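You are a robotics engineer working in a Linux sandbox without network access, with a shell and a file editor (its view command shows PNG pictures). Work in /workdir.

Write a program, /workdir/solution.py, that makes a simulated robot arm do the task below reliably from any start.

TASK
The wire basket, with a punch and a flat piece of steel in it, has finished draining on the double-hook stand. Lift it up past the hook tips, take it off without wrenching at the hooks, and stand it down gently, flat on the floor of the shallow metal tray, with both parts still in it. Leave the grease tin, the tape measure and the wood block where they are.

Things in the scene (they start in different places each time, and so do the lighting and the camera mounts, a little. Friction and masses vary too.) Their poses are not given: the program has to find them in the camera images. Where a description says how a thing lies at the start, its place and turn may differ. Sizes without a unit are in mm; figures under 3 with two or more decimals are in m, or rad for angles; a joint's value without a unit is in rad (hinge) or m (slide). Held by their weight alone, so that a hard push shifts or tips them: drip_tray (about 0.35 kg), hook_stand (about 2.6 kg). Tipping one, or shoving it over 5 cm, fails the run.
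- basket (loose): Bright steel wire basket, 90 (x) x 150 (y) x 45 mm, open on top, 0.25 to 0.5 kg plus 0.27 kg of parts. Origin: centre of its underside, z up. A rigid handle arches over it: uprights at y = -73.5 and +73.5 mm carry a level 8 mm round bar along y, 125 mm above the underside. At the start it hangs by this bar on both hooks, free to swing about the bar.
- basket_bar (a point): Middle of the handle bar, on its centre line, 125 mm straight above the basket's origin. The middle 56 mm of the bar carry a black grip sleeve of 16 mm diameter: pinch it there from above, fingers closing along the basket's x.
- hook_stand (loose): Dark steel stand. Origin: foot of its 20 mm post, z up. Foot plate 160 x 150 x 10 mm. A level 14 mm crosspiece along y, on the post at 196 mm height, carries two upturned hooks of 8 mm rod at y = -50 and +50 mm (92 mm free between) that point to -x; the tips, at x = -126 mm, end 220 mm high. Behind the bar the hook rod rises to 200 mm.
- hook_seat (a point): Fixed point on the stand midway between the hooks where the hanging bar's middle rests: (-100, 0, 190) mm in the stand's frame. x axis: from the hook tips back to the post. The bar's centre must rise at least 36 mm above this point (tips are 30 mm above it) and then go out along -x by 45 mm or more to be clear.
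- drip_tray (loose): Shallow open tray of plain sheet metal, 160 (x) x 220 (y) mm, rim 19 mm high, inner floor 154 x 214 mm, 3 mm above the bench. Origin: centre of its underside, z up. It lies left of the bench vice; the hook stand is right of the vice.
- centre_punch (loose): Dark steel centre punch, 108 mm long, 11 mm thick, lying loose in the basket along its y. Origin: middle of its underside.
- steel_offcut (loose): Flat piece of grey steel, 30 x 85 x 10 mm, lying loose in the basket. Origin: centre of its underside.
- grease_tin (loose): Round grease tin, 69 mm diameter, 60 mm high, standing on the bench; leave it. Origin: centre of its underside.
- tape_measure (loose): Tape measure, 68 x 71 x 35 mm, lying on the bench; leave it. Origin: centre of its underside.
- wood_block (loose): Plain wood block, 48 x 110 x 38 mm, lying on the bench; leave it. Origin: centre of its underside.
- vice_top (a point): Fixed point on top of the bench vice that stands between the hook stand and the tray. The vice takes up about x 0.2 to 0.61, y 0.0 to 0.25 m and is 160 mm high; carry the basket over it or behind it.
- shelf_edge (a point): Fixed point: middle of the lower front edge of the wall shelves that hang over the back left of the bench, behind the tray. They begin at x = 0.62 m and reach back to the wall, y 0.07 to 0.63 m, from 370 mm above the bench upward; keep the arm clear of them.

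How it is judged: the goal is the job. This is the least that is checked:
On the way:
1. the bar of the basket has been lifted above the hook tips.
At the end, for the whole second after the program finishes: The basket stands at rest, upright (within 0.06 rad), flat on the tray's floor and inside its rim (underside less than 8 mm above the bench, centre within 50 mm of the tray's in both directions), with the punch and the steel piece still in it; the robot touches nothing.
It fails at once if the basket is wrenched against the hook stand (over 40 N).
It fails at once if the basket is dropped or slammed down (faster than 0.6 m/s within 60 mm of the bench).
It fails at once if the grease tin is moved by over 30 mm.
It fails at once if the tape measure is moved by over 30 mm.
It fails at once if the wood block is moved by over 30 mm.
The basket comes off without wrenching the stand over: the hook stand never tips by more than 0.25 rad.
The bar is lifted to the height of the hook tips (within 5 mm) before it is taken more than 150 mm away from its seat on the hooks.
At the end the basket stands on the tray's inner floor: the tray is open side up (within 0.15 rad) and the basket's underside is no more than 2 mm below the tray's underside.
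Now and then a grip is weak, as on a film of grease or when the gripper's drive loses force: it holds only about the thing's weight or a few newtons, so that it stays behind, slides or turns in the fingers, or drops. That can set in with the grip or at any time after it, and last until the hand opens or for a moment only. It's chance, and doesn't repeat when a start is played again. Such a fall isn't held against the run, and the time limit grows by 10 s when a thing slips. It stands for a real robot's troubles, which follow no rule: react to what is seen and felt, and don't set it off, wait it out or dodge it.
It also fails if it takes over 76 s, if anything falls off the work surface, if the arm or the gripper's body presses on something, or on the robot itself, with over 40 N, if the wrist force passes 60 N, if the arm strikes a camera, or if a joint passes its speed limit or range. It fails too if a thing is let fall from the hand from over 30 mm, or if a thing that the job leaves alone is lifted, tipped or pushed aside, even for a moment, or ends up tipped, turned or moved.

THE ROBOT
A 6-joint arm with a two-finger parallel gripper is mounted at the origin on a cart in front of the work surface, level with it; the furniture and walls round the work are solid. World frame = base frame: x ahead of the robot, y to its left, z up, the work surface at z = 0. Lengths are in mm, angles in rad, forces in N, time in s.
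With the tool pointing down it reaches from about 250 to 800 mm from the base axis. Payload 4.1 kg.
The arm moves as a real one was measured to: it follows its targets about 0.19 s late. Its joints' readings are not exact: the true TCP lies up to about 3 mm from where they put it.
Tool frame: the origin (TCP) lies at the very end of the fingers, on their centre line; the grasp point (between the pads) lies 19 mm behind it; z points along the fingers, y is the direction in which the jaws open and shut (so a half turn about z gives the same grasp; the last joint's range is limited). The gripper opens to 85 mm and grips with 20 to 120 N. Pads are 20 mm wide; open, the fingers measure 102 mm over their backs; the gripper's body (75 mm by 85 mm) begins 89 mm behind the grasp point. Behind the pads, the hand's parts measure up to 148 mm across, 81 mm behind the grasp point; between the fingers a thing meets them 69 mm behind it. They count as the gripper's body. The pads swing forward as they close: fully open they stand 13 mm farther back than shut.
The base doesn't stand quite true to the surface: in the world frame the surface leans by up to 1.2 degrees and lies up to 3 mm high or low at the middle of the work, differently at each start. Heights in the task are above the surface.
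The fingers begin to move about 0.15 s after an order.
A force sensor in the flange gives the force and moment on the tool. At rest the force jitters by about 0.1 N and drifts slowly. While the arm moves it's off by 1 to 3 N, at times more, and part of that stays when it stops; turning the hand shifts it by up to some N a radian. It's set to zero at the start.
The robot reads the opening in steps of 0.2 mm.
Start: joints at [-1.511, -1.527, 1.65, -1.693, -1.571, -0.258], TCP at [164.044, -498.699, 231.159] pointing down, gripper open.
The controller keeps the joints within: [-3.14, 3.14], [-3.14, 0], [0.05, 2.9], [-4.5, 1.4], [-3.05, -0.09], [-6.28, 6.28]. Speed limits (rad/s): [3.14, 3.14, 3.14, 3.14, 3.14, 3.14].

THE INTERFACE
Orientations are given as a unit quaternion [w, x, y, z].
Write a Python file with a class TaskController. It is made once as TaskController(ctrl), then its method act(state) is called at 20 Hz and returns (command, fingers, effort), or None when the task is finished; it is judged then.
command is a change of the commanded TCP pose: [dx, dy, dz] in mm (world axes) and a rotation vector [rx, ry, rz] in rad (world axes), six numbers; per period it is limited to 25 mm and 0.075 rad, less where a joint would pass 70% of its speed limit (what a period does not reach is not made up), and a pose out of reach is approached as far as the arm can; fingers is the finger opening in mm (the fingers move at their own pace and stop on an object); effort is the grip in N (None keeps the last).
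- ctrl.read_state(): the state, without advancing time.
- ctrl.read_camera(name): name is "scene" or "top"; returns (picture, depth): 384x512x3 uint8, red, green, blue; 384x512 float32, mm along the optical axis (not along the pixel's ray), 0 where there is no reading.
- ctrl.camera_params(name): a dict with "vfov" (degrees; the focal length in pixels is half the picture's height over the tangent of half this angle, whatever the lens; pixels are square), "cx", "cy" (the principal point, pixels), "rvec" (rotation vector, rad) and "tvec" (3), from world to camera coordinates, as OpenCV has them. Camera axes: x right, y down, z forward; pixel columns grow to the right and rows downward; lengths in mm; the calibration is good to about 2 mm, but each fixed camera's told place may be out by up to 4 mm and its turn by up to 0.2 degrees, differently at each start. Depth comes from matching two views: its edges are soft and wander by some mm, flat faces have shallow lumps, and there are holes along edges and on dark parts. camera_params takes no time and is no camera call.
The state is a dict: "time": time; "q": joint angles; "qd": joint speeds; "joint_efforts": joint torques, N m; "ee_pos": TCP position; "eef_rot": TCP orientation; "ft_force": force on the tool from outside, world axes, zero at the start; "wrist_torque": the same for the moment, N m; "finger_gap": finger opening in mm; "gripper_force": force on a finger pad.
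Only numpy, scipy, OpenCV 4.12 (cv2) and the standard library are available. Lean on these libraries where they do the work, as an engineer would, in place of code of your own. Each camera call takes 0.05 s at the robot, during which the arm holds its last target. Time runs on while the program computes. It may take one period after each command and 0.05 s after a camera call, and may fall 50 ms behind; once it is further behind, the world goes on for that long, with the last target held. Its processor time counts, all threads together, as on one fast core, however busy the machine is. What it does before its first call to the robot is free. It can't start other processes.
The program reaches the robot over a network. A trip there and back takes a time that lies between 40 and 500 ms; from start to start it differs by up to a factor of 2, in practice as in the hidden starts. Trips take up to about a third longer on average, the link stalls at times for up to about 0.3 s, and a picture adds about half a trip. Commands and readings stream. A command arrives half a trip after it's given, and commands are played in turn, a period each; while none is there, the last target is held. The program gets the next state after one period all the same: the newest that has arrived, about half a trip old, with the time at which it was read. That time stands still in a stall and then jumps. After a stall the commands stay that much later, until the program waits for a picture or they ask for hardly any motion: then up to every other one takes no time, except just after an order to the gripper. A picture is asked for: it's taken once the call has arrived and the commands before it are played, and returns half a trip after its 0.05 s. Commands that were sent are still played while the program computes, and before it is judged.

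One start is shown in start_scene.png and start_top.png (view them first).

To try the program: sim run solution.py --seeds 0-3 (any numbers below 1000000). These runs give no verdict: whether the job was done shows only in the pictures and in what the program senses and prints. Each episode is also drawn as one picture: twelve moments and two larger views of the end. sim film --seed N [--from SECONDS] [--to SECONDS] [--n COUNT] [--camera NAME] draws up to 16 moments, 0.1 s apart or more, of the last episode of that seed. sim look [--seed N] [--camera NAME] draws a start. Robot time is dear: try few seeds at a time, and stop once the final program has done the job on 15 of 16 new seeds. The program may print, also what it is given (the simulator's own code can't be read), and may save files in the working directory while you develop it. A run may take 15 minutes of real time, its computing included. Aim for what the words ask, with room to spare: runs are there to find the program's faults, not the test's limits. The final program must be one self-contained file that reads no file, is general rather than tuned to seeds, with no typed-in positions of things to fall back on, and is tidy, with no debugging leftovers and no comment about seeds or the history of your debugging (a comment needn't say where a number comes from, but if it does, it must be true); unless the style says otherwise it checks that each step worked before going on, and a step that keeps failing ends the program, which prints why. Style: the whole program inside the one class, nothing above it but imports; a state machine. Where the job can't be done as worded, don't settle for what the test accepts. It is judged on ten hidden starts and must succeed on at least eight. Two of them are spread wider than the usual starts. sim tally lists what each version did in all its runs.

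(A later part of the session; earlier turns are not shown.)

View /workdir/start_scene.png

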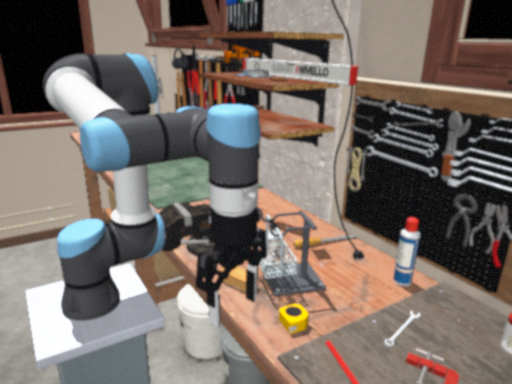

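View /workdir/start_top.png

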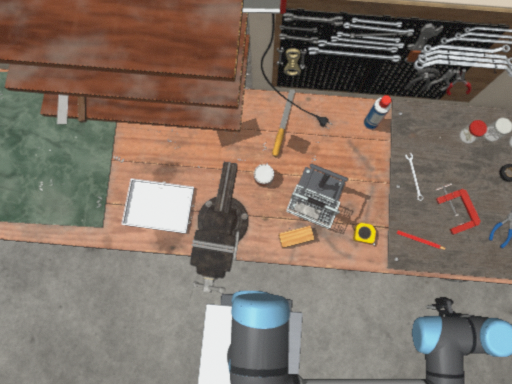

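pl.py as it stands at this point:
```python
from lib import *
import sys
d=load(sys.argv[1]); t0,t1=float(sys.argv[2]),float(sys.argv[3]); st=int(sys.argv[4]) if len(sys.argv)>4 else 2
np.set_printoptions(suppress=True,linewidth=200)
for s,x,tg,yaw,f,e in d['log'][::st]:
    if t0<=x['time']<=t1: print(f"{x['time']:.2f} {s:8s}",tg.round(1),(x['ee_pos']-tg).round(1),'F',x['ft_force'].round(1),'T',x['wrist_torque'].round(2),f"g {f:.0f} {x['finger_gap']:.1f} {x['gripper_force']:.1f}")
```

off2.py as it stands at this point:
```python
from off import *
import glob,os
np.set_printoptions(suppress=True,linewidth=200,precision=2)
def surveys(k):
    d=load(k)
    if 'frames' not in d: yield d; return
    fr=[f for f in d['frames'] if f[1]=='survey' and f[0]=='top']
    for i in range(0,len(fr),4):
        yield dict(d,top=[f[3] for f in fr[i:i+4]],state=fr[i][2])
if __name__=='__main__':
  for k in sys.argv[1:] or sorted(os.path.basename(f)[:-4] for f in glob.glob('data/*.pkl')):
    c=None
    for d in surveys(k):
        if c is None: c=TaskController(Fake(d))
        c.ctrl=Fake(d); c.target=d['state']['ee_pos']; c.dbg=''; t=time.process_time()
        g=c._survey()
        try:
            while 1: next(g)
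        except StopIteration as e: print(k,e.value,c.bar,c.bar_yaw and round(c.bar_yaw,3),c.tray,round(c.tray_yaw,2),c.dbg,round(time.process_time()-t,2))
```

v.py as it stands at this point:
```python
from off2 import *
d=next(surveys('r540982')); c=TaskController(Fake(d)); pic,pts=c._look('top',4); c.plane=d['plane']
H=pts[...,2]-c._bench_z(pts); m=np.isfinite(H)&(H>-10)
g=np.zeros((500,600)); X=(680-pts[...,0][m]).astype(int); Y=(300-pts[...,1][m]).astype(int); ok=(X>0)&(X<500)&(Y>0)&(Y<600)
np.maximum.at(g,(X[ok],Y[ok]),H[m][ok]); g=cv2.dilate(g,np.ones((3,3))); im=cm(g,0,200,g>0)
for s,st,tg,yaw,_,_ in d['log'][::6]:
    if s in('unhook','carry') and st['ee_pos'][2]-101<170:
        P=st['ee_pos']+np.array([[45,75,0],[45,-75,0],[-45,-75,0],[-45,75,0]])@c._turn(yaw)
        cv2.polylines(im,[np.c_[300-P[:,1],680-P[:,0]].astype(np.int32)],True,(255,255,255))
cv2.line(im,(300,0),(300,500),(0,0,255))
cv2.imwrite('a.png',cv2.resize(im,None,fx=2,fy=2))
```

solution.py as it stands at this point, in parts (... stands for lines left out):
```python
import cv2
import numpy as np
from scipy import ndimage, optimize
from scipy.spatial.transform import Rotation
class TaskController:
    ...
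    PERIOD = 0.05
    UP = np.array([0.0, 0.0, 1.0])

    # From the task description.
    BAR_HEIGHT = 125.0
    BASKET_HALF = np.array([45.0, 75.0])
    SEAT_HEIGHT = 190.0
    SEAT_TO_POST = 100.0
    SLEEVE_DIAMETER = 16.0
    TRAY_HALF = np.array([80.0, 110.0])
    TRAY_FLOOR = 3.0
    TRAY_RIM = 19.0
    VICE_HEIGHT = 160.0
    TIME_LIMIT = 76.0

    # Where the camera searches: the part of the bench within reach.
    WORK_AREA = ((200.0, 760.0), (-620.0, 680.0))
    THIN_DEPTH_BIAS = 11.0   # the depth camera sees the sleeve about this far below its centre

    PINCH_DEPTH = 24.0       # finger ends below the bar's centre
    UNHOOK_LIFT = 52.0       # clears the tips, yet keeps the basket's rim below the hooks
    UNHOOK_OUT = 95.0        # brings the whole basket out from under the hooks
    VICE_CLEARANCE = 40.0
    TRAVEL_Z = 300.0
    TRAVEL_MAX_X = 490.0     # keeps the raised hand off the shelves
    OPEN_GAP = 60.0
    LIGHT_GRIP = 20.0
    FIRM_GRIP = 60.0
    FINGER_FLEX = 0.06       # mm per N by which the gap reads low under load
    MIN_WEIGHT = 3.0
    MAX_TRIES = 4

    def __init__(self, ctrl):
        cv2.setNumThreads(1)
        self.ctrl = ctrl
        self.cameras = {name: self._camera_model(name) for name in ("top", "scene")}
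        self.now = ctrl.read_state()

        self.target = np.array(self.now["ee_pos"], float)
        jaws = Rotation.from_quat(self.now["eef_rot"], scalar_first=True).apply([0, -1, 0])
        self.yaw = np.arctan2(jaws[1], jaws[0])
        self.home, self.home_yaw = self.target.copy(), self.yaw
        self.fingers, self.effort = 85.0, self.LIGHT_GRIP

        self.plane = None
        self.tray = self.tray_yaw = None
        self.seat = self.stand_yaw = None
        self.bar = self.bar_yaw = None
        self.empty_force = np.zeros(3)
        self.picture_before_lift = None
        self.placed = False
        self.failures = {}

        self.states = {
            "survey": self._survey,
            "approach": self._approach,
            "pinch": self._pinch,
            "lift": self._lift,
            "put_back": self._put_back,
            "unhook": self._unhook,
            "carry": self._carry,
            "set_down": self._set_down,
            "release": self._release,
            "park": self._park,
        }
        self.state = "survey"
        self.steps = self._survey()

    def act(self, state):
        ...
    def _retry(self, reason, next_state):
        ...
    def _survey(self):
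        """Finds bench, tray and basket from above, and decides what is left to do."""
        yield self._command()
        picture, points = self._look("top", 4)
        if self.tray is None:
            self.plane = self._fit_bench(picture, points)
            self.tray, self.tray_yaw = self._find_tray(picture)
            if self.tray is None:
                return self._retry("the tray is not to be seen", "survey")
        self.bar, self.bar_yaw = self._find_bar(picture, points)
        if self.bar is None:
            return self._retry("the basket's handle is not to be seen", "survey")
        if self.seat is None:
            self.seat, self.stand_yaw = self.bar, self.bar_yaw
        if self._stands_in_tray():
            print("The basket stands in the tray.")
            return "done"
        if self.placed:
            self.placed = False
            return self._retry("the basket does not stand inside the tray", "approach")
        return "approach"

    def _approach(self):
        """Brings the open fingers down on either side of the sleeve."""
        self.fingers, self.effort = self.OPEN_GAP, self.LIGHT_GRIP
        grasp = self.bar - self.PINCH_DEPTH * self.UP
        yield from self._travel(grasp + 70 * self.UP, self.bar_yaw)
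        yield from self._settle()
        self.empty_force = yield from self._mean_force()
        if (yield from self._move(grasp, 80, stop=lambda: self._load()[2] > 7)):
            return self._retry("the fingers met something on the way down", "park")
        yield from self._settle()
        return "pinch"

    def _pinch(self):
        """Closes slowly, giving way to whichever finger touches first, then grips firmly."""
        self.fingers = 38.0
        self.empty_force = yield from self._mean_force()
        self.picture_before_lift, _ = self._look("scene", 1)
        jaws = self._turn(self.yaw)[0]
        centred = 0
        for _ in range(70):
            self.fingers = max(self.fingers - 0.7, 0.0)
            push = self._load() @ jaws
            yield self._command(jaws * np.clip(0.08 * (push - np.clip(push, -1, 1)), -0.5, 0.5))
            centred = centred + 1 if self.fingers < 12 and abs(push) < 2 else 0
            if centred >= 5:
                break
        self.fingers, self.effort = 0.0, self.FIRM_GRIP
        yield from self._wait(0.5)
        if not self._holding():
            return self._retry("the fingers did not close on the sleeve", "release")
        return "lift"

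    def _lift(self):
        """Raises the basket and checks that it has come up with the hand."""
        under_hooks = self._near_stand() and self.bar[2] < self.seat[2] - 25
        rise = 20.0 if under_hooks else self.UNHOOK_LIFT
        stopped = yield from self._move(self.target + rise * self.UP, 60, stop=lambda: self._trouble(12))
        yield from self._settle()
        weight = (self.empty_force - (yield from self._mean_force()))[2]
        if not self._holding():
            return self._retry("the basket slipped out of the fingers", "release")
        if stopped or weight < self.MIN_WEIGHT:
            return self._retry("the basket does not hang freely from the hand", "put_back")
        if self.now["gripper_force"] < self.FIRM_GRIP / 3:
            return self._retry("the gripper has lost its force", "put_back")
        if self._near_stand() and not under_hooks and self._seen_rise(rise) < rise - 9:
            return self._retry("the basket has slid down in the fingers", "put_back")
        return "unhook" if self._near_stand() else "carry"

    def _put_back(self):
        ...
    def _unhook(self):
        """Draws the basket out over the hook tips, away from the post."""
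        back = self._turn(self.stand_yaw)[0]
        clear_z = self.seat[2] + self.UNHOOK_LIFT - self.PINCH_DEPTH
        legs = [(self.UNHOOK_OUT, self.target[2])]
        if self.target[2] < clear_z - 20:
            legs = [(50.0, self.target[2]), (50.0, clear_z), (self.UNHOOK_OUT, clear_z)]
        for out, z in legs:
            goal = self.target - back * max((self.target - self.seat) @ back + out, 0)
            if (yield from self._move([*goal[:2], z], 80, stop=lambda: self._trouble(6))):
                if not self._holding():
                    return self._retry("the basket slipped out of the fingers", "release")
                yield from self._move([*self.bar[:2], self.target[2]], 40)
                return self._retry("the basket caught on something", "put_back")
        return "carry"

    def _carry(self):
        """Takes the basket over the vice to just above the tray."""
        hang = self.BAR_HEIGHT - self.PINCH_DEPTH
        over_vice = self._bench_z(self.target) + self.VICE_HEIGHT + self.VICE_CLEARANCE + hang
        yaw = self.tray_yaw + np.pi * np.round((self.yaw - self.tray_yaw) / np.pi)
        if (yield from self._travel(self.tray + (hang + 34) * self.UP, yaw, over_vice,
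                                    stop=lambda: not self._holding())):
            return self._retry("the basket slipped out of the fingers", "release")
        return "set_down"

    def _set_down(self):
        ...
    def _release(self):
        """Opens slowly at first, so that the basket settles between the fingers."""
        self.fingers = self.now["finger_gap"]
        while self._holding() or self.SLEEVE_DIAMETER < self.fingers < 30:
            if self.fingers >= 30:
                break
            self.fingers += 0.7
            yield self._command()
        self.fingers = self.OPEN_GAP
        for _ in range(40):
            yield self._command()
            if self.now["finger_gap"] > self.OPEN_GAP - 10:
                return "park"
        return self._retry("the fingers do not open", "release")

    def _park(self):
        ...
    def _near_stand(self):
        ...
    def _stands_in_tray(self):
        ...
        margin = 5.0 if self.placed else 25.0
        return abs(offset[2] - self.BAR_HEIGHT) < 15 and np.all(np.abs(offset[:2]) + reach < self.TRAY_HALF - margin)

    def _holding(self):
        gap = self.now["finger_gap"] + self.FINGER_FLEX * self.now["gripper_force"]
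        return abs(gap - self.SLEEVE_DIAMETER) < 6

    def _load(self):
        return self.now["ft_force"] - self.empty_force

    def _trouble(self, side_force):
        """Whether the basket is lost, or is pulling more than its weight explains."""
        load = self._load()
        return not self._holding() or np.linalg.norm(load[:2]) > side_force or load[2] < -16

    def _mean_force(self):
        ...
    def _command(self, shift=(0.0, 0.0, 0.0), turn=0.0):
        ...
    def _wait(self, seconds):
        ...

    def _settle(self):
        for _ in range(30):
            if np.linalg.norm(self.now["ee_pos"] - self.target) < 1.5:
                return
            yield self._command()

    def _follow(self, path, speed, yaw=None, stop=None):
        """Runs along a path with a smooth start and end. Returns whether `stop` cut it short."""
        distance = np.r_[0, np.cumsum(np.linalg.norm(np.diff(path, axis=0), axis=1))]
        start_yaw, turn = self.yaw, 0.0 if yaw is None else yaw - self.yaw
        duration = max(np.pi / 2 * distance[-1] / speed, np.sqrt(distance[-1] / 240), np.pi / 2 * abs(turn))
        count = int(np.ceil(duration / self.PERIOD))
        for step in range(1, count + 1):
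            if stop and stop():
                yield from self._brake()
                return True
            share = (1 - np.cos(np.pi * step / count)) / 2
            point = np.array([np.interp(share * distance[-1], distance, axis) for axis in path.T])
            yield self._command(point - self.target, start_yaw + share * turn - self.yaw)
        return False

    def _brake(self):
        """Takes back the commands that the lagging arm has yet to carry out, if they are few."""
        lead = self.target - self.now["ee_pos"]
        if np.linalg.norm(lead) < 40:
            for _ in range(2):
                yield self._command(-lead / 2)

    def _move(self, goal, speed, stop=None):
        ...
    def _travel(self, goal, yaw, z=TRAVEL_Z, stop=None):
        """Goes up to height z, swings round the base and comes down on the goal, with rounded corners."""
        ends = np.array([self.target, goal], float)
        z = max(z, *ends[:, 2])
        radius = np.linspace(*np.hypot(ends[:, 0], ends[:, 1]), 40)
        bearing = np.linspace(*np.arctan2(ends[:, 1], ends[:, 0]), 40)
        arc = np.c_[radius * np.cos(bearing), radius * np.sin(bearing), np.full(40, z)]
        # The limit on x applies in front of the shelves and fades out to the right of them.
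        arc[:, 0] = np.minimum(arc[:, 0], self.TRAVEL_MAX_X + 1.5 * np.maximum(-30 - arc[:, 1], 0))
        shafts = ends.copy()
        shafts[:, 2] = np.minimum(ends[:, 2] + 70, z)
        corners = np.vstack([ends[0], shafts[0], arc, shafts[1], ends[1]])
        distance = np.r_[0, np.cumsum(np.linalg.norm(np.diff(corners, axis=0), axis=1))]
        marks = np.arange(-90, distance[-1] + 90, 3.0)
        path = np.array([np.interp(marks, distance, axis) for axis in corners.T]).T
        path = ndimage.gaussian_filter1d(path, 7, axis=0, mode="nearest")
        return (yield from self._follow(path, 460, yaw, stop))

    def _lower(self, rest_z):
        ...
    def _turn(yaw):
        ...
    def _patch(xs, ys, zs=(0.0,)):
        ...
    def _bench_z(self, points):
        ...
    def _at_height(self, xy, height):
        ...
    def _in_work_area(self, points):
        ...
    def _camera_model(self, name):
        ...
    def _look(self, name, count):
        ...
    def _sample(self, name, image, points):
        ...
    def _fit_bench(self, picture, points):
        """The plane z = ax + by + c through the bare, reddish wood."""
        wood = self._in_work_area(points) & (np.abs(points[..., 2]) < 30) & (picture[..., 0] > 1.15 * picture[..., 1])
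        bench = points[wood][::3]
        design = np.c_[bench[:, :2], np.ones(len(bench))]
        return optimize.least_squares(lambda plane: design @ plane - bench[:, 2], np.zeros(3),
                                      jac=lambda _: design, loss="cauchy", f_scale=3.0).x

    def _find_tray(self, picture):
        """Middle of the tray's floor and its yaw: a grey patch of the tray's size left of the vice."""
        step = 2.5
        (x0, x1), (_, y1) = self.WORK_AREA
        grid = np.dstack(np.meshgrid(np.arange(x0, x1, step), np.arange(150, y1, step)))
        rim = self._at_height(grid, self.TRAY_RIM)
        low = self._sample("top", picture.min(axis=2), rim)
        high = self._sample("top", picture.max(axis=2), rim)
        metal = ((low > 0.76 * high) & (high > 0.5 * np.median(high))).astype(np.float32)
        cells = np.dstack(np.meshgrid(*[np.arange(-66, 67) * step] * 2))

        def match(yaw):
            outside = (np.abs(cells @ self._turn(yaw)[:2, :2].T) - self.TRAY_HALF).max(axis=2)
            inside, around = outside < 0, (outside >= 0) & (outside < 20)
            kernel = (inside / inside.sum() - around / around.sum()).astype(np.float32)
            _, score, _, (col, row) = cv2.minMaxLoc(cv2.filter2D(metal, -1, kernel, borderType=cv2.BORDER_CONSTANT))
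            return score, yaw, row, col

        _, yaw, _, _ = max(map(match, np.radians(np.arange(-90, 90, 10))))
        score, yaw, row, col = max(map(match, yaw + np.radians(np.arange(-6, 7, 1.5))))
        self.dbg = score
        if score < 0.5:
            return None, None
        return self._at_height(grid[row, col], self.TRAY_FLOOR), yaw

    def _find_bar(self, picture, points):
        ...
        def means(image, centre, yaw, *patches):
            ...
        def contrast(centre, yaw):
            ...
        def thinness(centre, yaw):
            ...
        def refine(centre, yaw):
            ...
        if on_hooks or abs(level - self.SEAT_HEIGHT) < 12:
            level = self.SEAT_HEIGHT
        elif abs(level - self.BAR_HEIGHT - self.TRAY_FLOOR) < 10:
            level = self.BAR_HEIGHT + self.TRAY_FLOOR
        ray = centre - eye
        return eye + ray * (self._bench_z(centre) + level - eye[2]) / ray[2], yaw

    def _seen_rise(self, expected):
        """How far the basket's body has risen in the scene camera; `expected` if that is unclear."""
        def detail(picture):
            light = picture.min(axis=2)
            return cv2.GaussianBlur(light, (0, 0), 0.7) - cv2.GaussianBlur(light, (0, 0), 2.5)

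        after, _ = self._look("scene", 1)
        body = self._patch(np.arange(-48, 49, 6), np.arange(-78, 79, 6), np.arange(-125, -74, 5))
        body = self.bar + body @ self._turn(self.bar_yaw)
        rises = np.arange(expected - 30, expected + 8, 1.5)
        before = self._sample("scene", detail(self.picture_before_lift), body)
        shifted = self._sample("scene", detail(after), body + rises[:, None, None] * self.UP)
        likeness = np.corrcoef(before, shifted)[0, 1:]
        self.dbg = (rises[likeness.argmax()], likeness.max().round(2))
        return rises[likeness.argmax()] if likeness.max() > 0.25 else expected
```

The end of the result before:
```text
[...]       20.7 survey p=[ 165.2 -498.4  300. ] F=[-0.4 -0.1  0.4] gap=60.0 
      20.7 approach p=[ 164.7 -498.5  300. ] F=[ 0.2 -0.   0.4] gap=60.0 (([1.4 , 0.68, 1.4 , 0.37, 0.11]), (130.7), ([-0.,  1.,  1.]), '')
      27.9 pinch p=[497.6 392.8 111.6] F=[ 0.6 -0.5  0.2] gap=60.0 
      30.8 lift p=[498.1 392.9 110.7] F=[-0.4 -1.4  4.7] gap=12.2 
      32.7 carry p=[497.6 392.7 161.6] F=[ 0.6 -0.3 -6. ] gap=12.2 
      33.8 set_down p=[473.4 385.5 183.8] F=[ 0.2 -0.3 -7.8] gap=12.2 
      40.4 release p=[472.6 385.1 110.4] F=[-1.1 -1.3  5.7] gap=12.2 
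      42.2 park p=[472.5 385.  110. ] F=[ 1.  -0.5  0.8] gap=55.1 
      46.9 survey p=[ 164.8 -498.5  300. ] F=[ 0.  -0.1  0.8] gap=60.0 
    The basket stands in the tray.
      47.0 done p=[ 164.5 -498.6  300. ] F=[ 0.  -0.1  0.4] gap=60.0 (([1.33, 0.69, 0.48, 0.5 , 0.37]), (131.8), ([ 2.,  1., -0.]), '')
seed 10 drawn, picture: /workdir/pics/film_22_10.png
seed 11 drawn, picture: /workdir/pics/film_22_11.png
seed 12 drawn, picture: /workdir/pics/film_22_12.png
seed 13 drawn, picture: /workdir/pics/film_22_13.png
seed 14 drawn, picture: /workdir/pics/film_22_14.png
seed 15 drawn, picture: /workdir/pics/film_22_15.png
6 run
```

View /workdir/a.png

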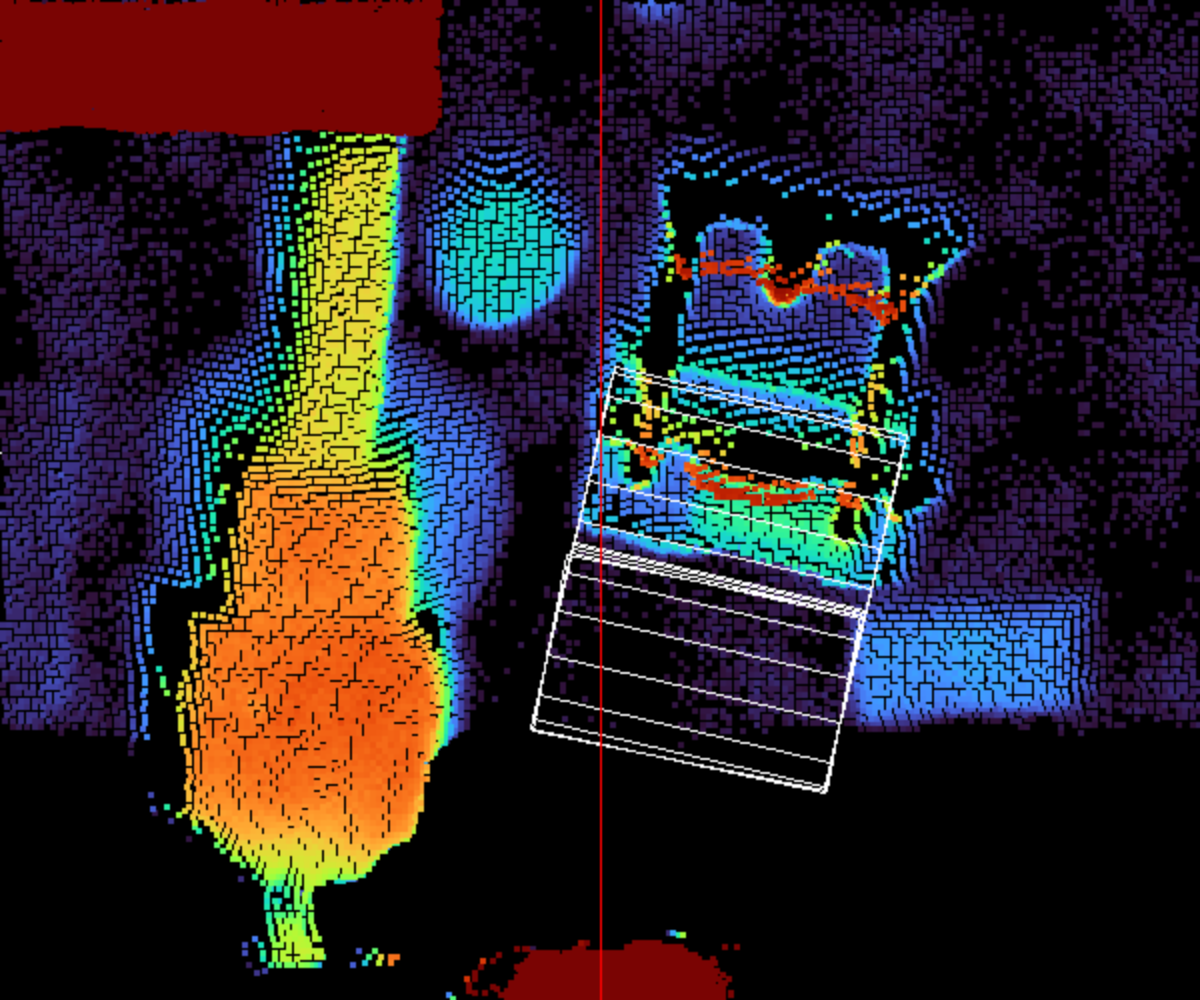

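```bash
cd /workdir; python3 pl.py r523726 29.5 33 2;python3 pl.py r553856 35.7 39 3; cat > v.py <<'E'
from off2 import *
rows=[]
for k in 'r553856 r540982 r523726 r554493 r539193'.split():
    S=list(surveys(k)); 
    rows.append(np.hstack([cv2.resize(np.mean([x[0] for x in d['top']],0).astype(np.uint8)[140:280,100:400,::-1],None,fx=3,fy=3,interpolation=cv2.INTER_CUBIC) for d in (S[1],S[-1])]))
cv2.imwrite('a.png',np.vstack(rows))
E
python3 v.py; sim film --seed 12 --from 13.8 --to 15.3 --n 12
```

View /workdir/a.png

```text
29.56 pinch    [529.1 409.9 103.7] [-0. -0. -0.] F [0.5 0.9 0.2] T [ 0.   -0.   -0.01] g 23 26.8 0.0
29.65 pinch    [529.1 409.9 103.7] [-0. -0.  0.] F [0.3 1.2 0.3] T [ 0.01 -0.02 -0.01] g 21 25.5 0.0
29.75 pinch    [529.1 409.9 103.7] [-0. -0.  0.] F [0.5 1.  0.4] T [ 0.01 -0.01 -0.01] g 20 24.1 0.0
29.86 pinch    [529.1 409.9 103.7] [-0. -0.  0.] F [0.4 1.  0.7] T [ 0.02 -0.01 -0.02] g 18 22.6 0.0
29.96 pinch    [529.1 409.9 103.7] [-0.1  0.   0. ] F [0.1 1.1 1. ] T [ 0.04  0.14 -0.02] g 17 21.3 0.3
30.05 pinch    [529.1 409.9 103.7] [-0.1  0.   0. ] F [0.1 1.  0.7] T [ 0.02  0.09 -0.03] g 16 20.0 0.2
30.16 pinch    [529.1 409.9 103.7] [-0.1  0.   0. ] F [0.2 1.3 0.3] T [ 0.04  0.08 -0.01] g 14 18.4 0.2
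30.25 pinch    [529.1 409.9 103.7] [-0.1  0.   0. ] F [0.2 1.1 0.7] T [ 0.03  0.1  -0.02] g 13 17.1 0.2
30.33 pinch    [529.1 409.9 103.7] [-0.1  0.   0. ] F [-1.   1.1  1.9] T [-0.01  0.46 -0.03] g 11 15.8 1.9
30.46 pinch    [529.1 409.9 103.7] [0.  0.1 0.2] F [-0.3  0.8  1.9] T [ 0.02  0.26 -0.07] g 10 14.6 19.6
30.55 pinch    [529.1 409.9 103.7] [0.  0.  0.1] F [-0.5  1.1  2. ] T [ 0.01  0.26 -0.07] g 9 14.6 19.6
30.65 pinch    [529.1 409.9 103.7] [0.  0.1 0.1] F [-0.   1.1  1.7] T [ 0.05  0.17 -0.07] g 0 14.6 19.6
30.75 pinch    [529.1 409.9 103.7] [0.  0.1 0.1] F [-0.1  1.3  1.7] T [ 0.07  0.14 -0.08] g 0 14.6 19.6
30.85 pinch    [529.1 409.9 103.7] [-0.   0.   0.1] F [0.1 1.2 1.4] T [ 0.11  0.09 -0.06] g 0 15.0 15.0
30.96 pinch    [529.1 409.9 103.7] [-0.   0.1  0.1] F [0.3 1.4 1.2] T [ 0.08  0.09 -0.06] g 0 15.0 15.0
31.03 pinch    [529.1 409.9 103.7] [-0.   0.   0.1] F [0.4 1.5 1.5] T [ 0.08  0.11 -0.06] g 0 15.0 14.8
31.16 lift     [529.1 409.9 104.3] [ 0.   0.1 -0.5] F [0.2 1.3 1.5] T [ 0.08  0.09 -0.07] g 0 15.0 14.7
31.25 lift     [529.1 409.9 106.2] [-0.   0.1 -2.5] F [0.2 1.3 1.3] T [ 0.09  0.09 -0.07] g 0 15.0 14.7
31.36 lift     [529.1 409.9 109.3] [-0.   0.  -5.5] F [ 0.6  1.3 -0.3] T [ 0.09 -0.05 -0.06] g 0 15.0 14.6
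31.46 lift     [529.1 409.9 113.4] [-0.1 -0.1 -9.2] F [ 0.7  1.  -1.2] T [ 0.02 -0.04 -0.04] g 0 15.0 14.4
31.56 lift     [529.1 409.9 118.4] [ -0.1  -0.1 -12.6] F [ 0.9  1.  -1.4] T [ 0.01 -0.04 -0.05] g 0 15.0 14.0
31.64 lift     [529.1 409.9 123.9] [ -0.1  -0.1 -16. ] F [ 1.1  0.7 -1.5] T [-0.   -0.05 -0.07] g 0 15.0 13.4
31.74 lift     [529.1 409.9 129.7] [ -0.1  -0.1 -18.2] F [ 1.   1.4 -1.6] T [-0.01 -0.03 -0.06] g 0 15.0 12.5
31.86 lift     [529.1 409.9 135.4] [ -0.1  -0.1 -18.8] F [ 0.1  0.6 -1.8] T [-0.01 -0.01 -0.05] g 0 15.0 11.3
31.95 lift     [529.1 409.9 140.9] [ -0.1  -0.1 -19.6] F [ 0.4  1.6 -2.4] T [-0.   -0.04 -0.06] g 0 14.6 14.4
32.05 lift     [529.1 409.9 145.9] [ -0.   -0.1 -19. ] F [ 1.4  0.9 -1.8] T [-0.   -0.04 -0.07] g 0 14.4 14.4
32.15 lift     [529.1 409.9 150. ] [ -0.   -0.  -17.4] F [0.6 1.6 1.1] T [-0.02  0.16 -0.04] g 0 14.1 14.2
32.26 lift     [529.3 410.2 145.9] [ 0.2  0.3 -5.7] F [0.9 1.1 2.2] T [ 0.04 -0.03 -0.04] g 0 1.3 0.0
32.35 lift     [529.5 410.4 140.2] [-0.4 -0.5  3.3] F [ 1.1  1.4 -1.3] T [-0.01 -0.01 -0.02] g 0 0.0 0.0
32.46 lift     [529.5 410.4 140.2] [-0.3 -0.5  7.4] F [0.9 1.2 0.3] T [-0.   -0.01 -0.02] g 0 0.0 0.0
32.54 lift     [529.5 410.4 140.2] [-0.1 -0.2  6. ] F [0.8 1.4 0.7] T [-0.01 -0.02 -0.04] g 0 0.0 0.0
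32.66 lift     [529.5 410.4 140.2] [-0.2 -0.2  2.1] F [ 0.8  1.  -0.5] T [ 0.01 -0.01 -0.02] g 0 0.0 0.0
32.75 lift     [529.5 410.4 140.2] [-0.1 -0.1  0.8] F [0.7 1.3 0.3] T [ 0.01 -0.02 -0.02] g 0 0.0 0.0
32.86 lift     [529.5 410.4 140.2] [-0.  -0.1  0.3] F [1.1 1.  0.2] T [ 0.01 -0.02 -0.02] g 0 0.0 0.0
32.94 release  [529.5 410.4 140.2] [-0.  -0.   0.1] F [0.8 1.  0.3] T [ 0.02 -0.01 -0.02] g 60 0.0 0.0
35.78 set_down [445.  375.  128.1] [ 0.1 -0.1 35.6] F [-1.1 -0.4 -6.1] T [-0.12 -0.04  0.01] g 0 12.0 63.3
35.93 set_down [445.  375.  128.1] [-0.2 -0.1 14.8] F [-0.7  0.  -6.5] T [-0.13 -0.05 -0.01] g 0 12.0 63.3
36.08 set_down [445.  375.  128.1] [-0.4 -0.2  3.6] F [-0.5 -0.9 -6.2] T [-0.14 -0.05  0.01] g 0 12.0 63.3
36.23 set_down [445.  375.  128.1] [-0.4 -0.2  0.3] F [-0.2 -0.3 -5.7] T [-0.13 -0.06 -0.01] g 0 12.0 63.3
36.39 set_down [445.  375.  127.5] [-0.4 -0.2  0.1] F [-0.3  0.  -6.1] T [-0.12 -0.07 -0.01] g 0 12.0 63.3
36.53 set_down [445. 375. 126.] [-0.4 -0.2  1.5] F [-0.2  0.2 -6. ] T [-0.13 -0.06  0.  ] g 0 12.0 63.3
36.68 set_down [445.  375.  124.4] [-0.4 -0.2  2.6] F [-0.6 -0.2 -5.9] T [-0.14 -0.06 -0.02] g 0 12.0 63.3
36.83 set_down [445.  375.  122.9] [-0.4 -0.2  2.7] F [-0.1 -0.5 -6.4] T [-0.12 -0.06  0.01] g 0 12.0 63.3
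36.98 set_down [445.  375.  121.4] [-0.4 -0.2  2.7] F [-0.3  0.  -6.4] T [-0.12 -0.06 -0.02] g 0 12.0 63.3
37.13 set_down [445.  375.  119.9] [-0.4 -0.2  2.7] F [-0.5  0.  -6. ] T [-0.13 -0.06  0.01] g 0 12.0 63.3
37.28 set_down [445.  375.  118.4] [-0.4 -0.2  2.7] F [-0.5  0.2 -5.9] T [-0.14 -0.06 -0.01] g 0 12.0 63.3
37.43 set_down [445.  375.  116.9] [-0.4 -0.2  2.7] F [-0.   0.3 -5.4] T [-0.13 -0.06  0.  ] g 0 12.0 63.3
37.58 set_down [445.  375.  115.5] [-0.4 -0.2  2.7] F [-0.2  0.1 -6. ] T [-0.12 -0.06 -0.01] g 0 12.0 63.3
37.73 set_down [445. 375. 114.] [-0.3 -0.1  2.8] F [-0.7 -0.2 -3.4] T [-0.1  -0.05 -0.01] g 0 12.0 63.6
37.88 set_down [445.  375.  115.9] [-0.   0.1 -0.1] F [-1.5  1.   3.4] T [-0.    0.11 -0.01] g 0 12.0 64.2
38.02 set_down [445.  375.  115.9] [ 0.2  0.2 -0.4] F [-1.4  0.7  3.3] T [-0.14 -0.12  0.01] g 0 12.0 64.2
38.18 release  [445.  375.  115.9] [ 0.1 -0.1 -0.2] F [-0.2 -0.4 -1. ] T [-0.36 -0.44  0.01] g 13 12.0 63.8
38.33 release  [445.  375.  115.9] [ 0.1 -0.1 -0.2] F [ 0.2 -0.2 -1.5] T [-0.39 -0.51  0.01] g 15 12.0 63.7
38.48 release  [445.  375.  115.9] [-0.1 -0.1 -0.2] F [-0.5 -0.3 -2.7] T [-0.28 -0.22 -0.01] g 18 13.5 37.0
38.62 release  [445.  375.  115.9] [-0.2 -0.1 -0.4] F [-0.6  0.5 -4.7] T [ 0.1  -0.07  0.01] g 20 15.4 6.6
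38.78 release  [445.  375.  115.9] [ 0.  0. -0.] F [-0.2  0.2  0.4] T [ 0.   -0.04 -0.02] g 22 17.5 0.0
38.93 release  [445.  375.  115.9] [-0.  0. -0.] F [-0.5  0.1  0.4] T [ 0.   -0.01 -0.01] g 24 19.6 0.0
picture: /workdir/pics/part_1_12.png
```

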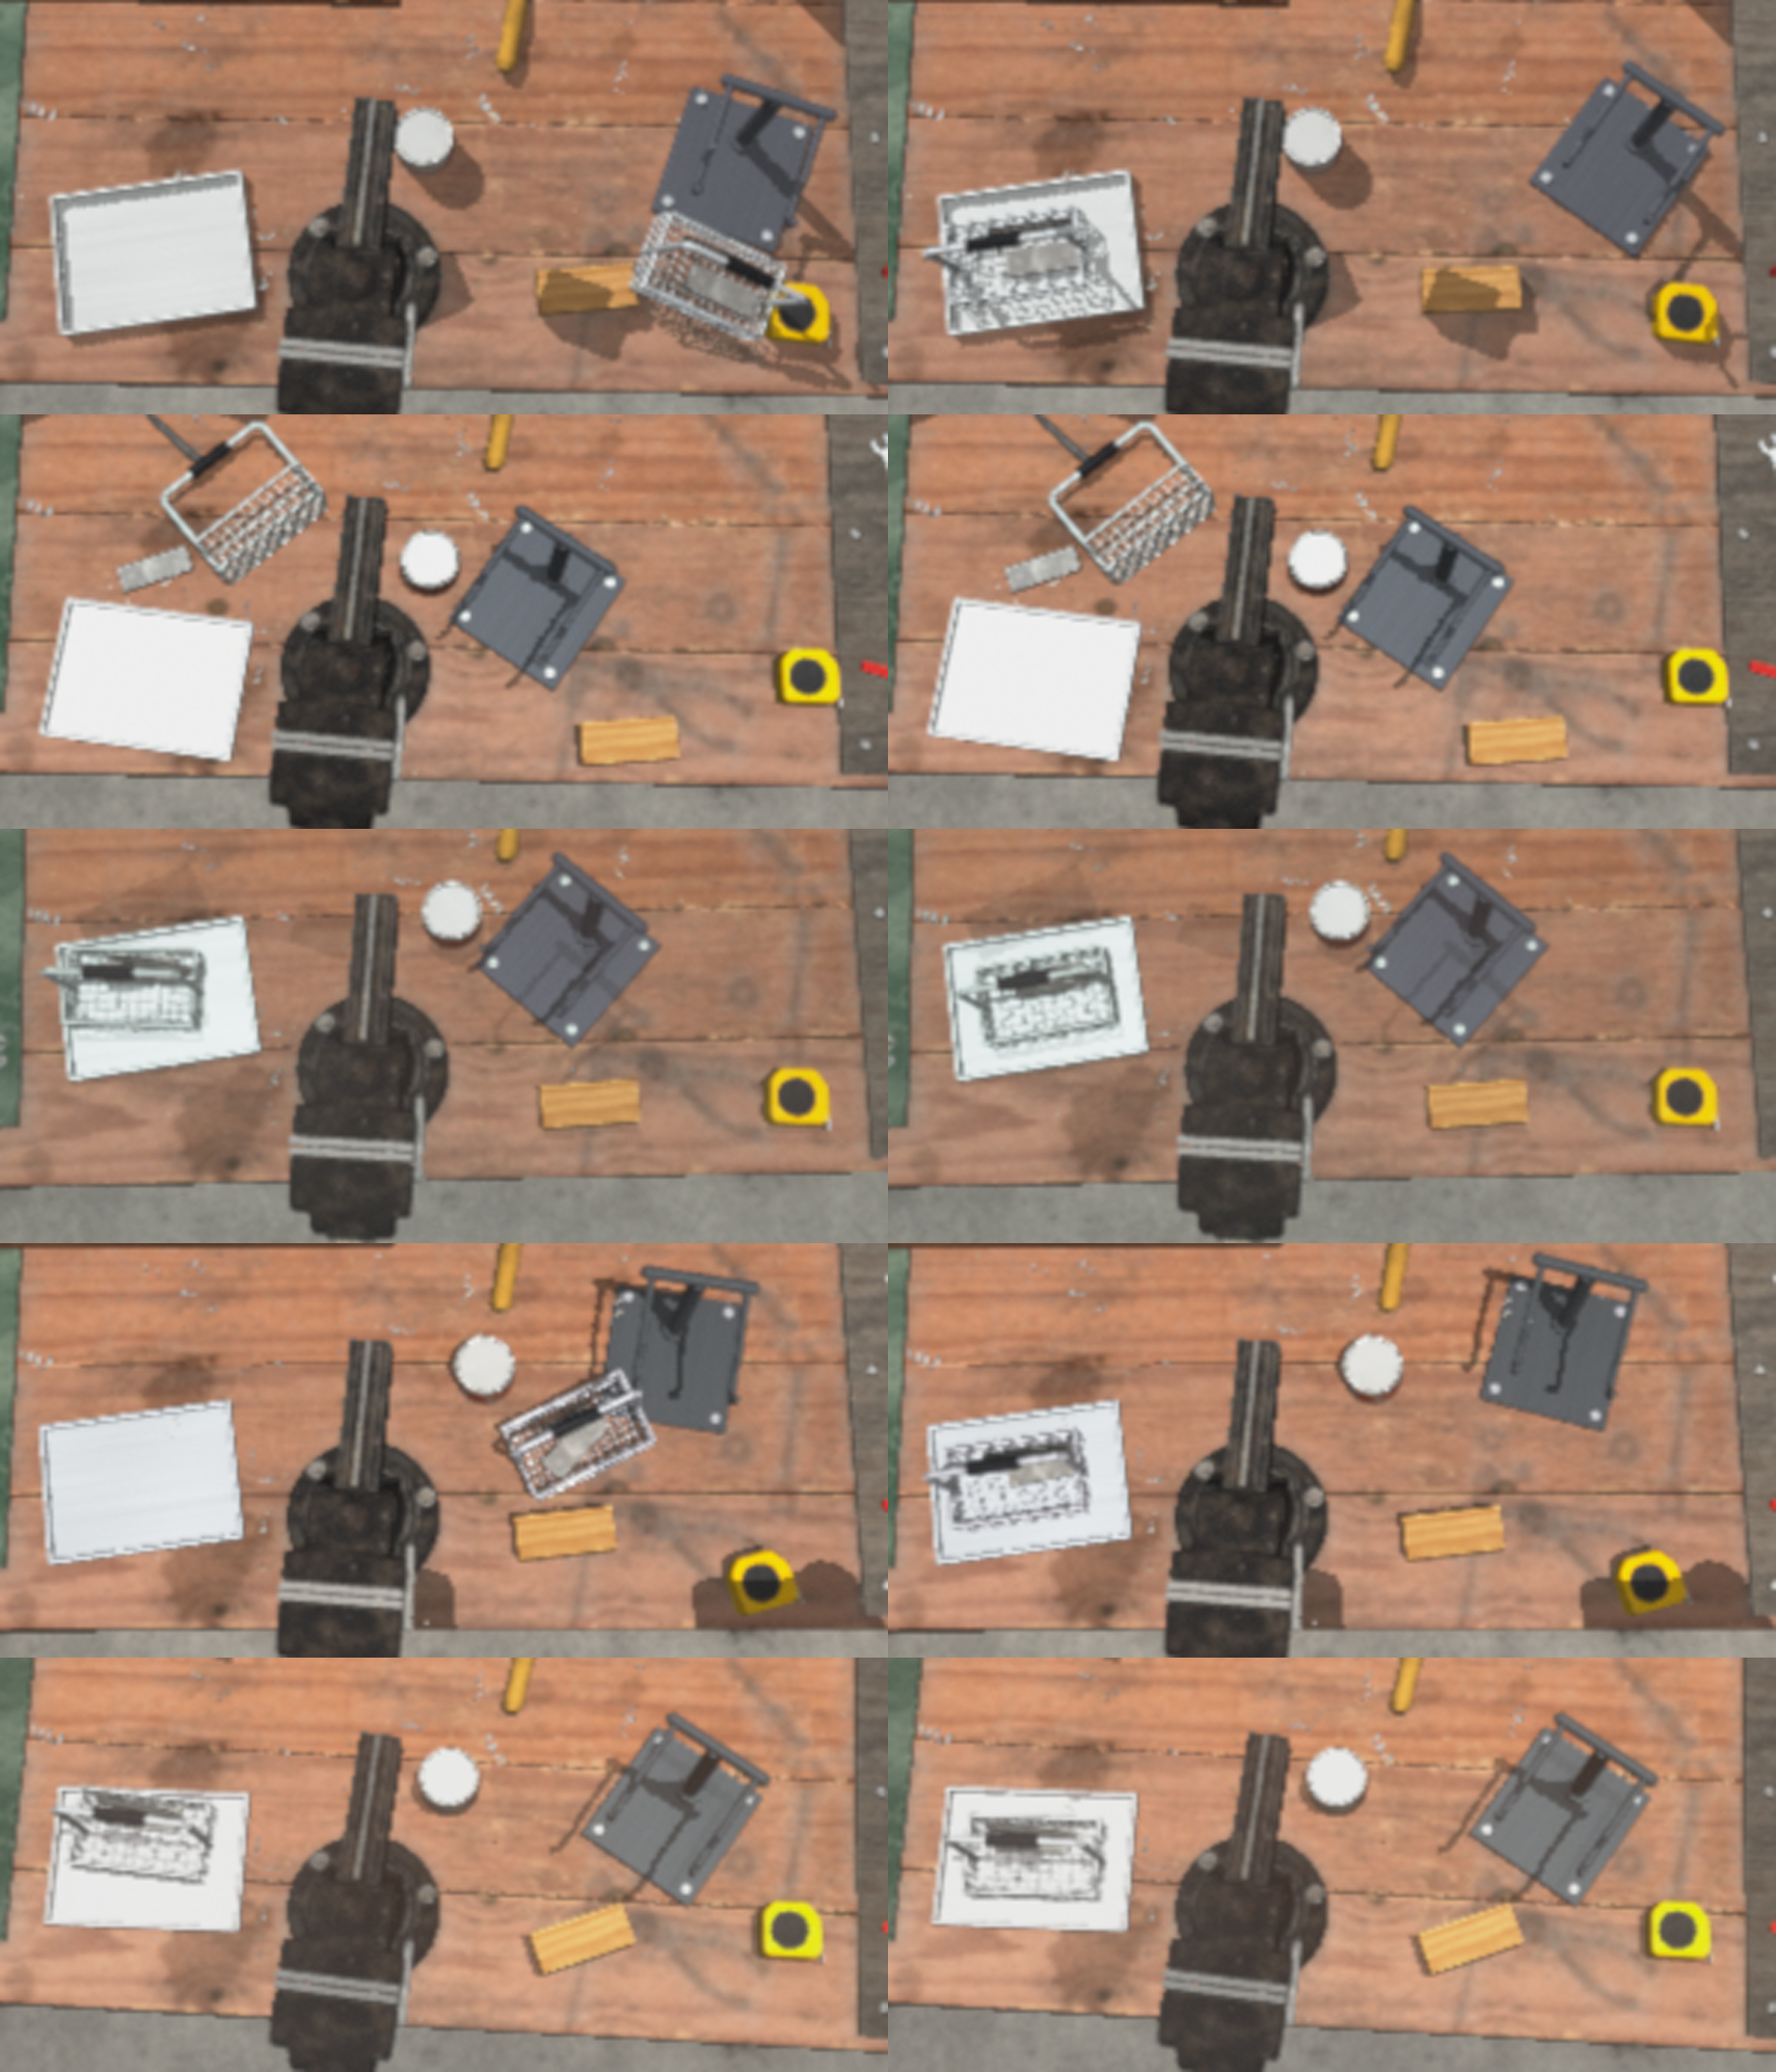

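```bash
cd /workdir; python3 pl.py r537324 26.3 29 2; python3 - <<'E'
s=open('solution.py').read()
def rep(a,b):
    global s
    assert s.count(a)==1,a
    s=s.replace(a,b)
rep("    VICE_HEIGHT = 160.0\n","")
rep("    SEAT_TO_POST = 100.0\n","    SEAT_TO_POST = 100.0\n    TIP_HEIGHT = 220.0\n")
rep("UNHOOK_OUT = 95.0 ","UNHOOK_OUT = 105.0")
rep("    VICE_CLEARANCE = 40.0\n","    TIP_CLEARANCE = 30.0     # of the carried basket; the hook tips are higher than the vice\n")
rep("    TRAVEL_MAX_X = 490.0     # keeps the raised hand off the shelves\n","    TRAVEL_MIN_RADIUS = 340.0\n    TRAVEL_MAX_X = 490.0     # keeps the raised hand off the shelves\n    PLACE_MAX_X = 545.0      # keeps the wrist off them when the hand is down\n")
rep("        self.placed = False\n        self.failures","        self.weights = []\n        self.placed = False\n        self.failures")
rep('''            print("The basket stands in the tray.")
            return "done"
''','''            if self.weights and self.weights[-1] < max(self.weights) - 1.5:
                print("The basket stands in the tray, but it has become lighter: a part has probably fallen out.")
                return "failed"
            print("The basket stands in the tray.")
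            return "done"
''')
rep('self._find_tray(picture)','self._find_tray(picture, points)')
rep('def _find_tray(self, picture)','def _find_tray(self, picture, points)')
rep('''        metal = ((low > 0.76 * high) & (high > 0.5 * np.median(high))).astype(np.float32)
''','''        on_bench = self._sample("top", np.nan_to_num(points[..., 2]), rim) > -60
        metal = (on_bench & (low > 0.76 * high) & (high > 0.5 * np.median(high))).astype(np.float32)
''')
rep('''"the basket's handle is not to be seen"''','''"no upright basket is to be seen"''')
rep("stop=lambda: self._load()[2] > 7)","stop=lambda: np.linalg.norm(self._load()) > 7)")
rep('''        self.fingers = 38.0
''','''        self.fingers, self.effort = 38.0, self.LIGHT_GRIP
        yield from self._wait(0.2)
''')
rep('''close on the sleeve", "release")
''','''close on the sleeve", "release")
        if self._grip_weak():
            self.fingers = 38.0
            yield from self._wait(0.5)
            return self._retry("the gripper does not reach its force", "pinch")
''')
rep("yield from self._wait(0.5)\n        if not self._holding():","yield from self._wait(0.6)\n        if not self._holding():")
rep('''        if stopped or weight < self.MIN_WEIGHT:
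            return self._retry("the basket does not hang freely from the hand", "put_back")
        if self.now["gripper_force"] < self.FIRM_GRIP / 3:
            return self._retry("the gripper has lost its force", "put_back")
''','''        if self._grip_weak():
            return self._retry("the gripper has lost its force", "put_back")
        if stopped or weight < self.MIN_WEIGHT:
            return self._retry("the basket does not hang freely from the hand", "put_back")
''')
rep('''        if self._near_stand() and not under_hooks and self._seen_rise(rise) < rise - 9:
            return self._retry("the basket has slid down in the fingers", "put_back")
''','''        if self._near_stand() and not under_hooks and self._seen_lagging(rise):
            return self._retry("the basket has slid down in the fingers", "put_back")
        self.weights.append(weight)
''')
rep('"the basket caught on something"','"the basket caught on something or the grip gave way"')
rep('''"""Takes the basket over the vice to just above the tray."""''','''"""Takes the basket up past the hook tips, over the vice and down to just above the tray."""''')
rep('''        over_vice = self._bench_z(self.target) + self.VICE_HEIGHT + self.VICE_CLEARANCE + hang
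''','''        carry_z = self._bench_z(self.seat) + self.TIP_HEIGHT + self.TIP_CLEARANCE + hang
        goal = self.tray + [-np.clip(self.tray[0] - self.PLACE_MAX_X, 0, 14), 0, hang + 45]
''')
rep('''        if (yield from self._travel(self.tray + (hang + 34) * self.UP, yaw, over_vice,
                                    stop=lambda: not self._holding())):''','''        if (yield from self._travel(goal, yaw, carry_z, stop=lambda: not self._holding())):''')
rep('''        self.fingers = self.now["finger_gap"]
        while self._holding() or self.SLEEVE_DIAMETER < self.fingers < 30:
            if self.fingers >= 30:
                break
            self.fingers += 0.7
            yield self._command()
''','''        if self._holding():
            for self.fingers in np.arange(self.now["finger_gap"], 30, 0.6):
                yield self._command()
''')
rep('''    def _load(self):''','''    def _grip_weak(self):
        return self.now["gripper_force"] < self.FIRM_GRIP / 2

    def _load(self):''')
rep('''        """Whether the basket is lost, or is pulling more than its weight explains."""
        load = self._load()
        return not self._holding() or np.linalg.norm(load[:2]) > side_force or load[2] < -16
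''','''        """Whether the grip is lost or weak, or the basket pulls more than its weight explains."""
        load = self._load()
        return not self._holding() or self._grip_weak() or np.linalg.norm(load[:2]) > side_force or load[2] < -16
''')
rep('''        """Takes back the commands that the lagging arm has yet to carry out, if they are few."""
        lead = self.target - self.now["ee_pos"]
        if np.linalg.norm(lead) < 40:
            for _ in range(2):
                yield self._command(-lead / 2)
''','''        """Takes back the motion that the lagging arm has yet to carry out, up to a limit."""
        lead = np.clip(self.target - self.now["ee_pos"], -28, 28)
        for _ in range(2):
            yield self._command(-lead / 2)
''')
a=s.index('        """Goes up to height z'); b=s.index('        distance = np.r_[0, np.cumsum(np.linalg.norm(np.diff(corners')
s=s[:a]+'''        """Goes up to height z, across, and down on to the goal, with rounded corners."""
        ends = np.array([self.target, goal], float)
        z = max(z, *ends[:, 2])
        across = np.linspace(*ends[:, :2], 40)
        across *= np.maximum(self.TRAVEL_MIN_RADIUS / np.linalg.norm(across, axis=1, keepdims=True), 1)
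        # The limit on x applies in front of the shelves and fades out to the right of them.
        across[:, 0] = np.minimum(across[:, 0], self.TRAVEL_MAX_X + 1.5 * np.maximum(-30 - across[:, 1], 0))
        shafts = np.c_[ends[:, :2], np.minimum(ends[:, 2] + 70, z)]
        corners = np.vstack([ends[0], shafts[0], np.c_[across, np.full(40, z)], shafts[1], ends[1]])
'''+s[b:]
rep('''    def _seen_rise(self, expected):
        """How far the basket's body has risen in the scene camera; `expected` if that is unclear."""''','''    def _seen_lagging(self, rise):
        """Whether the scene camera shows the basket's body clearly short of the hand's rise."""''')
rep("np.arange(expected - 30, expected + 8, 1.5)","np.arange(rise - 30, rise + 8, 1.5)")
rep("        return rises[likeness.argmax()] if likeness.max() > 0.25 else expected\n","        short = rises < rise - 8\n        return likeness[short].max() > max(likeness[~short].max() + 0.05, 0.25)\n")
open('solution.py','w').write(s)
E
grep -n "_follow(self" -A18 solution.py
```

```text
26.48 carry    [ 469.6 -180.7  229.1] [  2.4  -0.5 -10.7] F [ 0.3  0.8 -5.7] T [-0.    0.09 -0.03] g 0 12.2 59.7
26.58 carry    [ 469.6 -180.7  241.9] [  1.1  -0.2 -23.5] F [ 1.   0.9 -5.7] T [-0.01  0.04 -0.06] g 0 12.2 59.7
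26.68 carry    [ 469.6 -180.6  259.5] [  0.3  -0.1 -41.1] F [ 1.1  1.1 -5.5] T [-0.02  0.05 -0.05] g 0 12.2 59.7
26.78 carry    [ 470.5 -179.   281.6] [ -1.   -1.5 -61.9] F [ 0.5  1.  -6.2] T [-0.02  0.04 -0.05] g 0 12.2 59.7
26.88 carry    [ 478.3 -164.7  300.7] [ -8.9 -15.8 -76.9] F [ 0.5  0.8 -7.2] T [-0.02  0.02 -0.03] g 0 12.2 59.7
26.98 carry    [ 491.8 -137.5  303.4] [-22.4 -43.1 -70.1] F [ 0.   1.  -6.7] T [-0.03  0.01 -0.06] g 0 12.2 59.7
27.07 carry    [ 505.1 -106.   303.5] [-35.6 -74.5 -57.7] F [ 0.9  0.9 -6.8] T [-0.03  0.02 -0.05] g 0 12.2 59.7
27.18 carry    [515.  -70.1 303.5] [ -44.8 -109.7  -39.8] F [ 0.4  0.9 -6.1] T [-0.21  0.12 -0.03] g 0 12.2 59.7
27.28 carry    [501.7 -33.3 303.5] [ -26.9 -139.   -19.2] F [ 0.4 -0.4 -3.8] T [-0.53  0.23 -0.03] g 0 12.2 59.7
27.37 carry    [490.5   6.8 303.5] [  -8.2 -164.9   -9.2] F [-0.1  0.7 -4.9] T [-0.3   0.12 -0.04] g 0 12.2 59.7
27.48 carry    [490.   50.6 303.5] [   5.9 -179.2   -3.2] F [ 1.3 -0.3 -4. ] T [-0.24  0.02 -0.03] g 0 12.2 59.7
27.57 carry    [490.   95.3 303.5] [  15.8 -195.3   -1.5] F [ 1.6  0.1 -4.1] T [-0.21 -0.39 -0.02] g 0 12.2 59.7
27.68 carry    [490.  140.6 303.5] [  16.8 -205.2   -1.1] F [ 2.5  0.6 -5.1] T [-0.03 -0.43 -0.04] g 0 12.2 59.7
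27.77 carry    [490.  185.6 303.5] [  10.2 -215.8   -0.7] F [-1.3 -0.5 -4.9] T [-0.16  0.22 -0.03] g 0 12.2 59.7
27.88 carry    [490.  230.  303.5] [   4.8 -212.7   -0.3] F [ 0.1  1.2 -7. ] T [-0.07  0.1  -0.03] g 0 12.2 59.7
27.93 carry    [489.9 273.  303.5] [   3.9 -234.5   -0.3] F [ 0.6  0.5 -6.9] T [-0.11  0.1  -0.03] g 0 12.2 59.7
27.93 carry    [485.8 313.9 303.5] [   7.9 -275.4   -0.3] F [ 0.6  0.5 -6.9] T [-0.11  0.1  -0.03] g 0 12.2 59.7
28.18 carry    [471.5 349.7 302.6] [  20.9 -201.1    0.7] F [-0.8  1.3 -4.1] T [ 0.19 -0.02 -0.02] g 0 12.2 59.7
28.28 carry    [458.6 373.  283.2] [  32.8 -189.7   20. ] F [ 0.7  4.  -4.9] T [ 0.66 -0.   -0.03] g 0 12.2 59.7
28.38 carry    [457.5 375.  250.9] [  33.4 -168.6   52.3] F [ 0.4 -0.4 -6.9] T [-0.56  0.06 -0.03] g 0 12.2 59.7
28.48 carry    [457.5 375.  222.2] [  33.7 -132.2   81.2] F [ 1.4 -0.1 -5.5] T [-0.07 -0.08 -0.02] g 0 12.2 59.7
28.58 carry    [457.5 375.  197.8] [ 31.7 -93.8 105.6] F [ 2.4  1.1 -5.3] T [-0.05 -0.27 -0.02] g 0 12.2 59.7
28.68 carry    [457.5 375.  177.8] [ 23.6 -56.  124.5] F [ 1.9  2.1 -5.6] T [ 0.22 -0.16 -0.03] g 0 12.2 59.7
28.77 carry    [457.5 375.  162.6] [ 13.3 -27.5 131.5] F [-0.8  2.8 -3.3] T [ 0.66  0.22 -0.04] g 0 12.2 59.8
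28.88 carry    [457.5 375.  152.3] [  5.4  -9.5 118.4] F [ 0.6  2.9 -3.9] T [ 0.39  0.19 -0.03] g 0 12.2 59.7
28.98 carry    [457.5 375.  147.2] [ 2.5 -3.5 99. ] F [ 1.   2.  -4.6] T [ 0.17  0.1  -0.03] g 0 12.2 59.7
310:    def _follow(self, path, speed, yaw=None, stop=None):
311-        """Runs along a path with a smooth start and end. Returns whether `stop` cut it short."""
312-        distance = np.r_[0, np.cumsum(np.linalg.norm(np.diff(path, axis=0), axis=1))]
313-        start_yaw, turn = self.yaw, 0.0 if yaw is None else yaw - self.yaw
314-        duration = max(np.pi / 2 * distance[-1] / speed, np.sqrt(distance[-1] / 240), np.pi / 2 * abs(turn))
315-        count = int(np.ceil(duration / self.PERIOD))
316-        for step in range(1, count + 1):
317-            if stop and stop():
318-                yield from self._brake()
319-                return True
320-            share = (1 - np.cos(np.pi * step / count)) / 2
321-            point = np.array([np.interp(share * distance[-1], distance, axis) for axis in path.T])
322-            yield self._command(point - self.target, start_yaw + share * turn - self.yaw)
323-        return False
324-
325-    def _brake(self):
326-        """Takes back the motion that the lagging arm has yet to carry out, up to a limit."""
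327-        lead = np.clip(self.target - self.now["ee_pos"], -28, 28)
328-        for _ in range(2):
```

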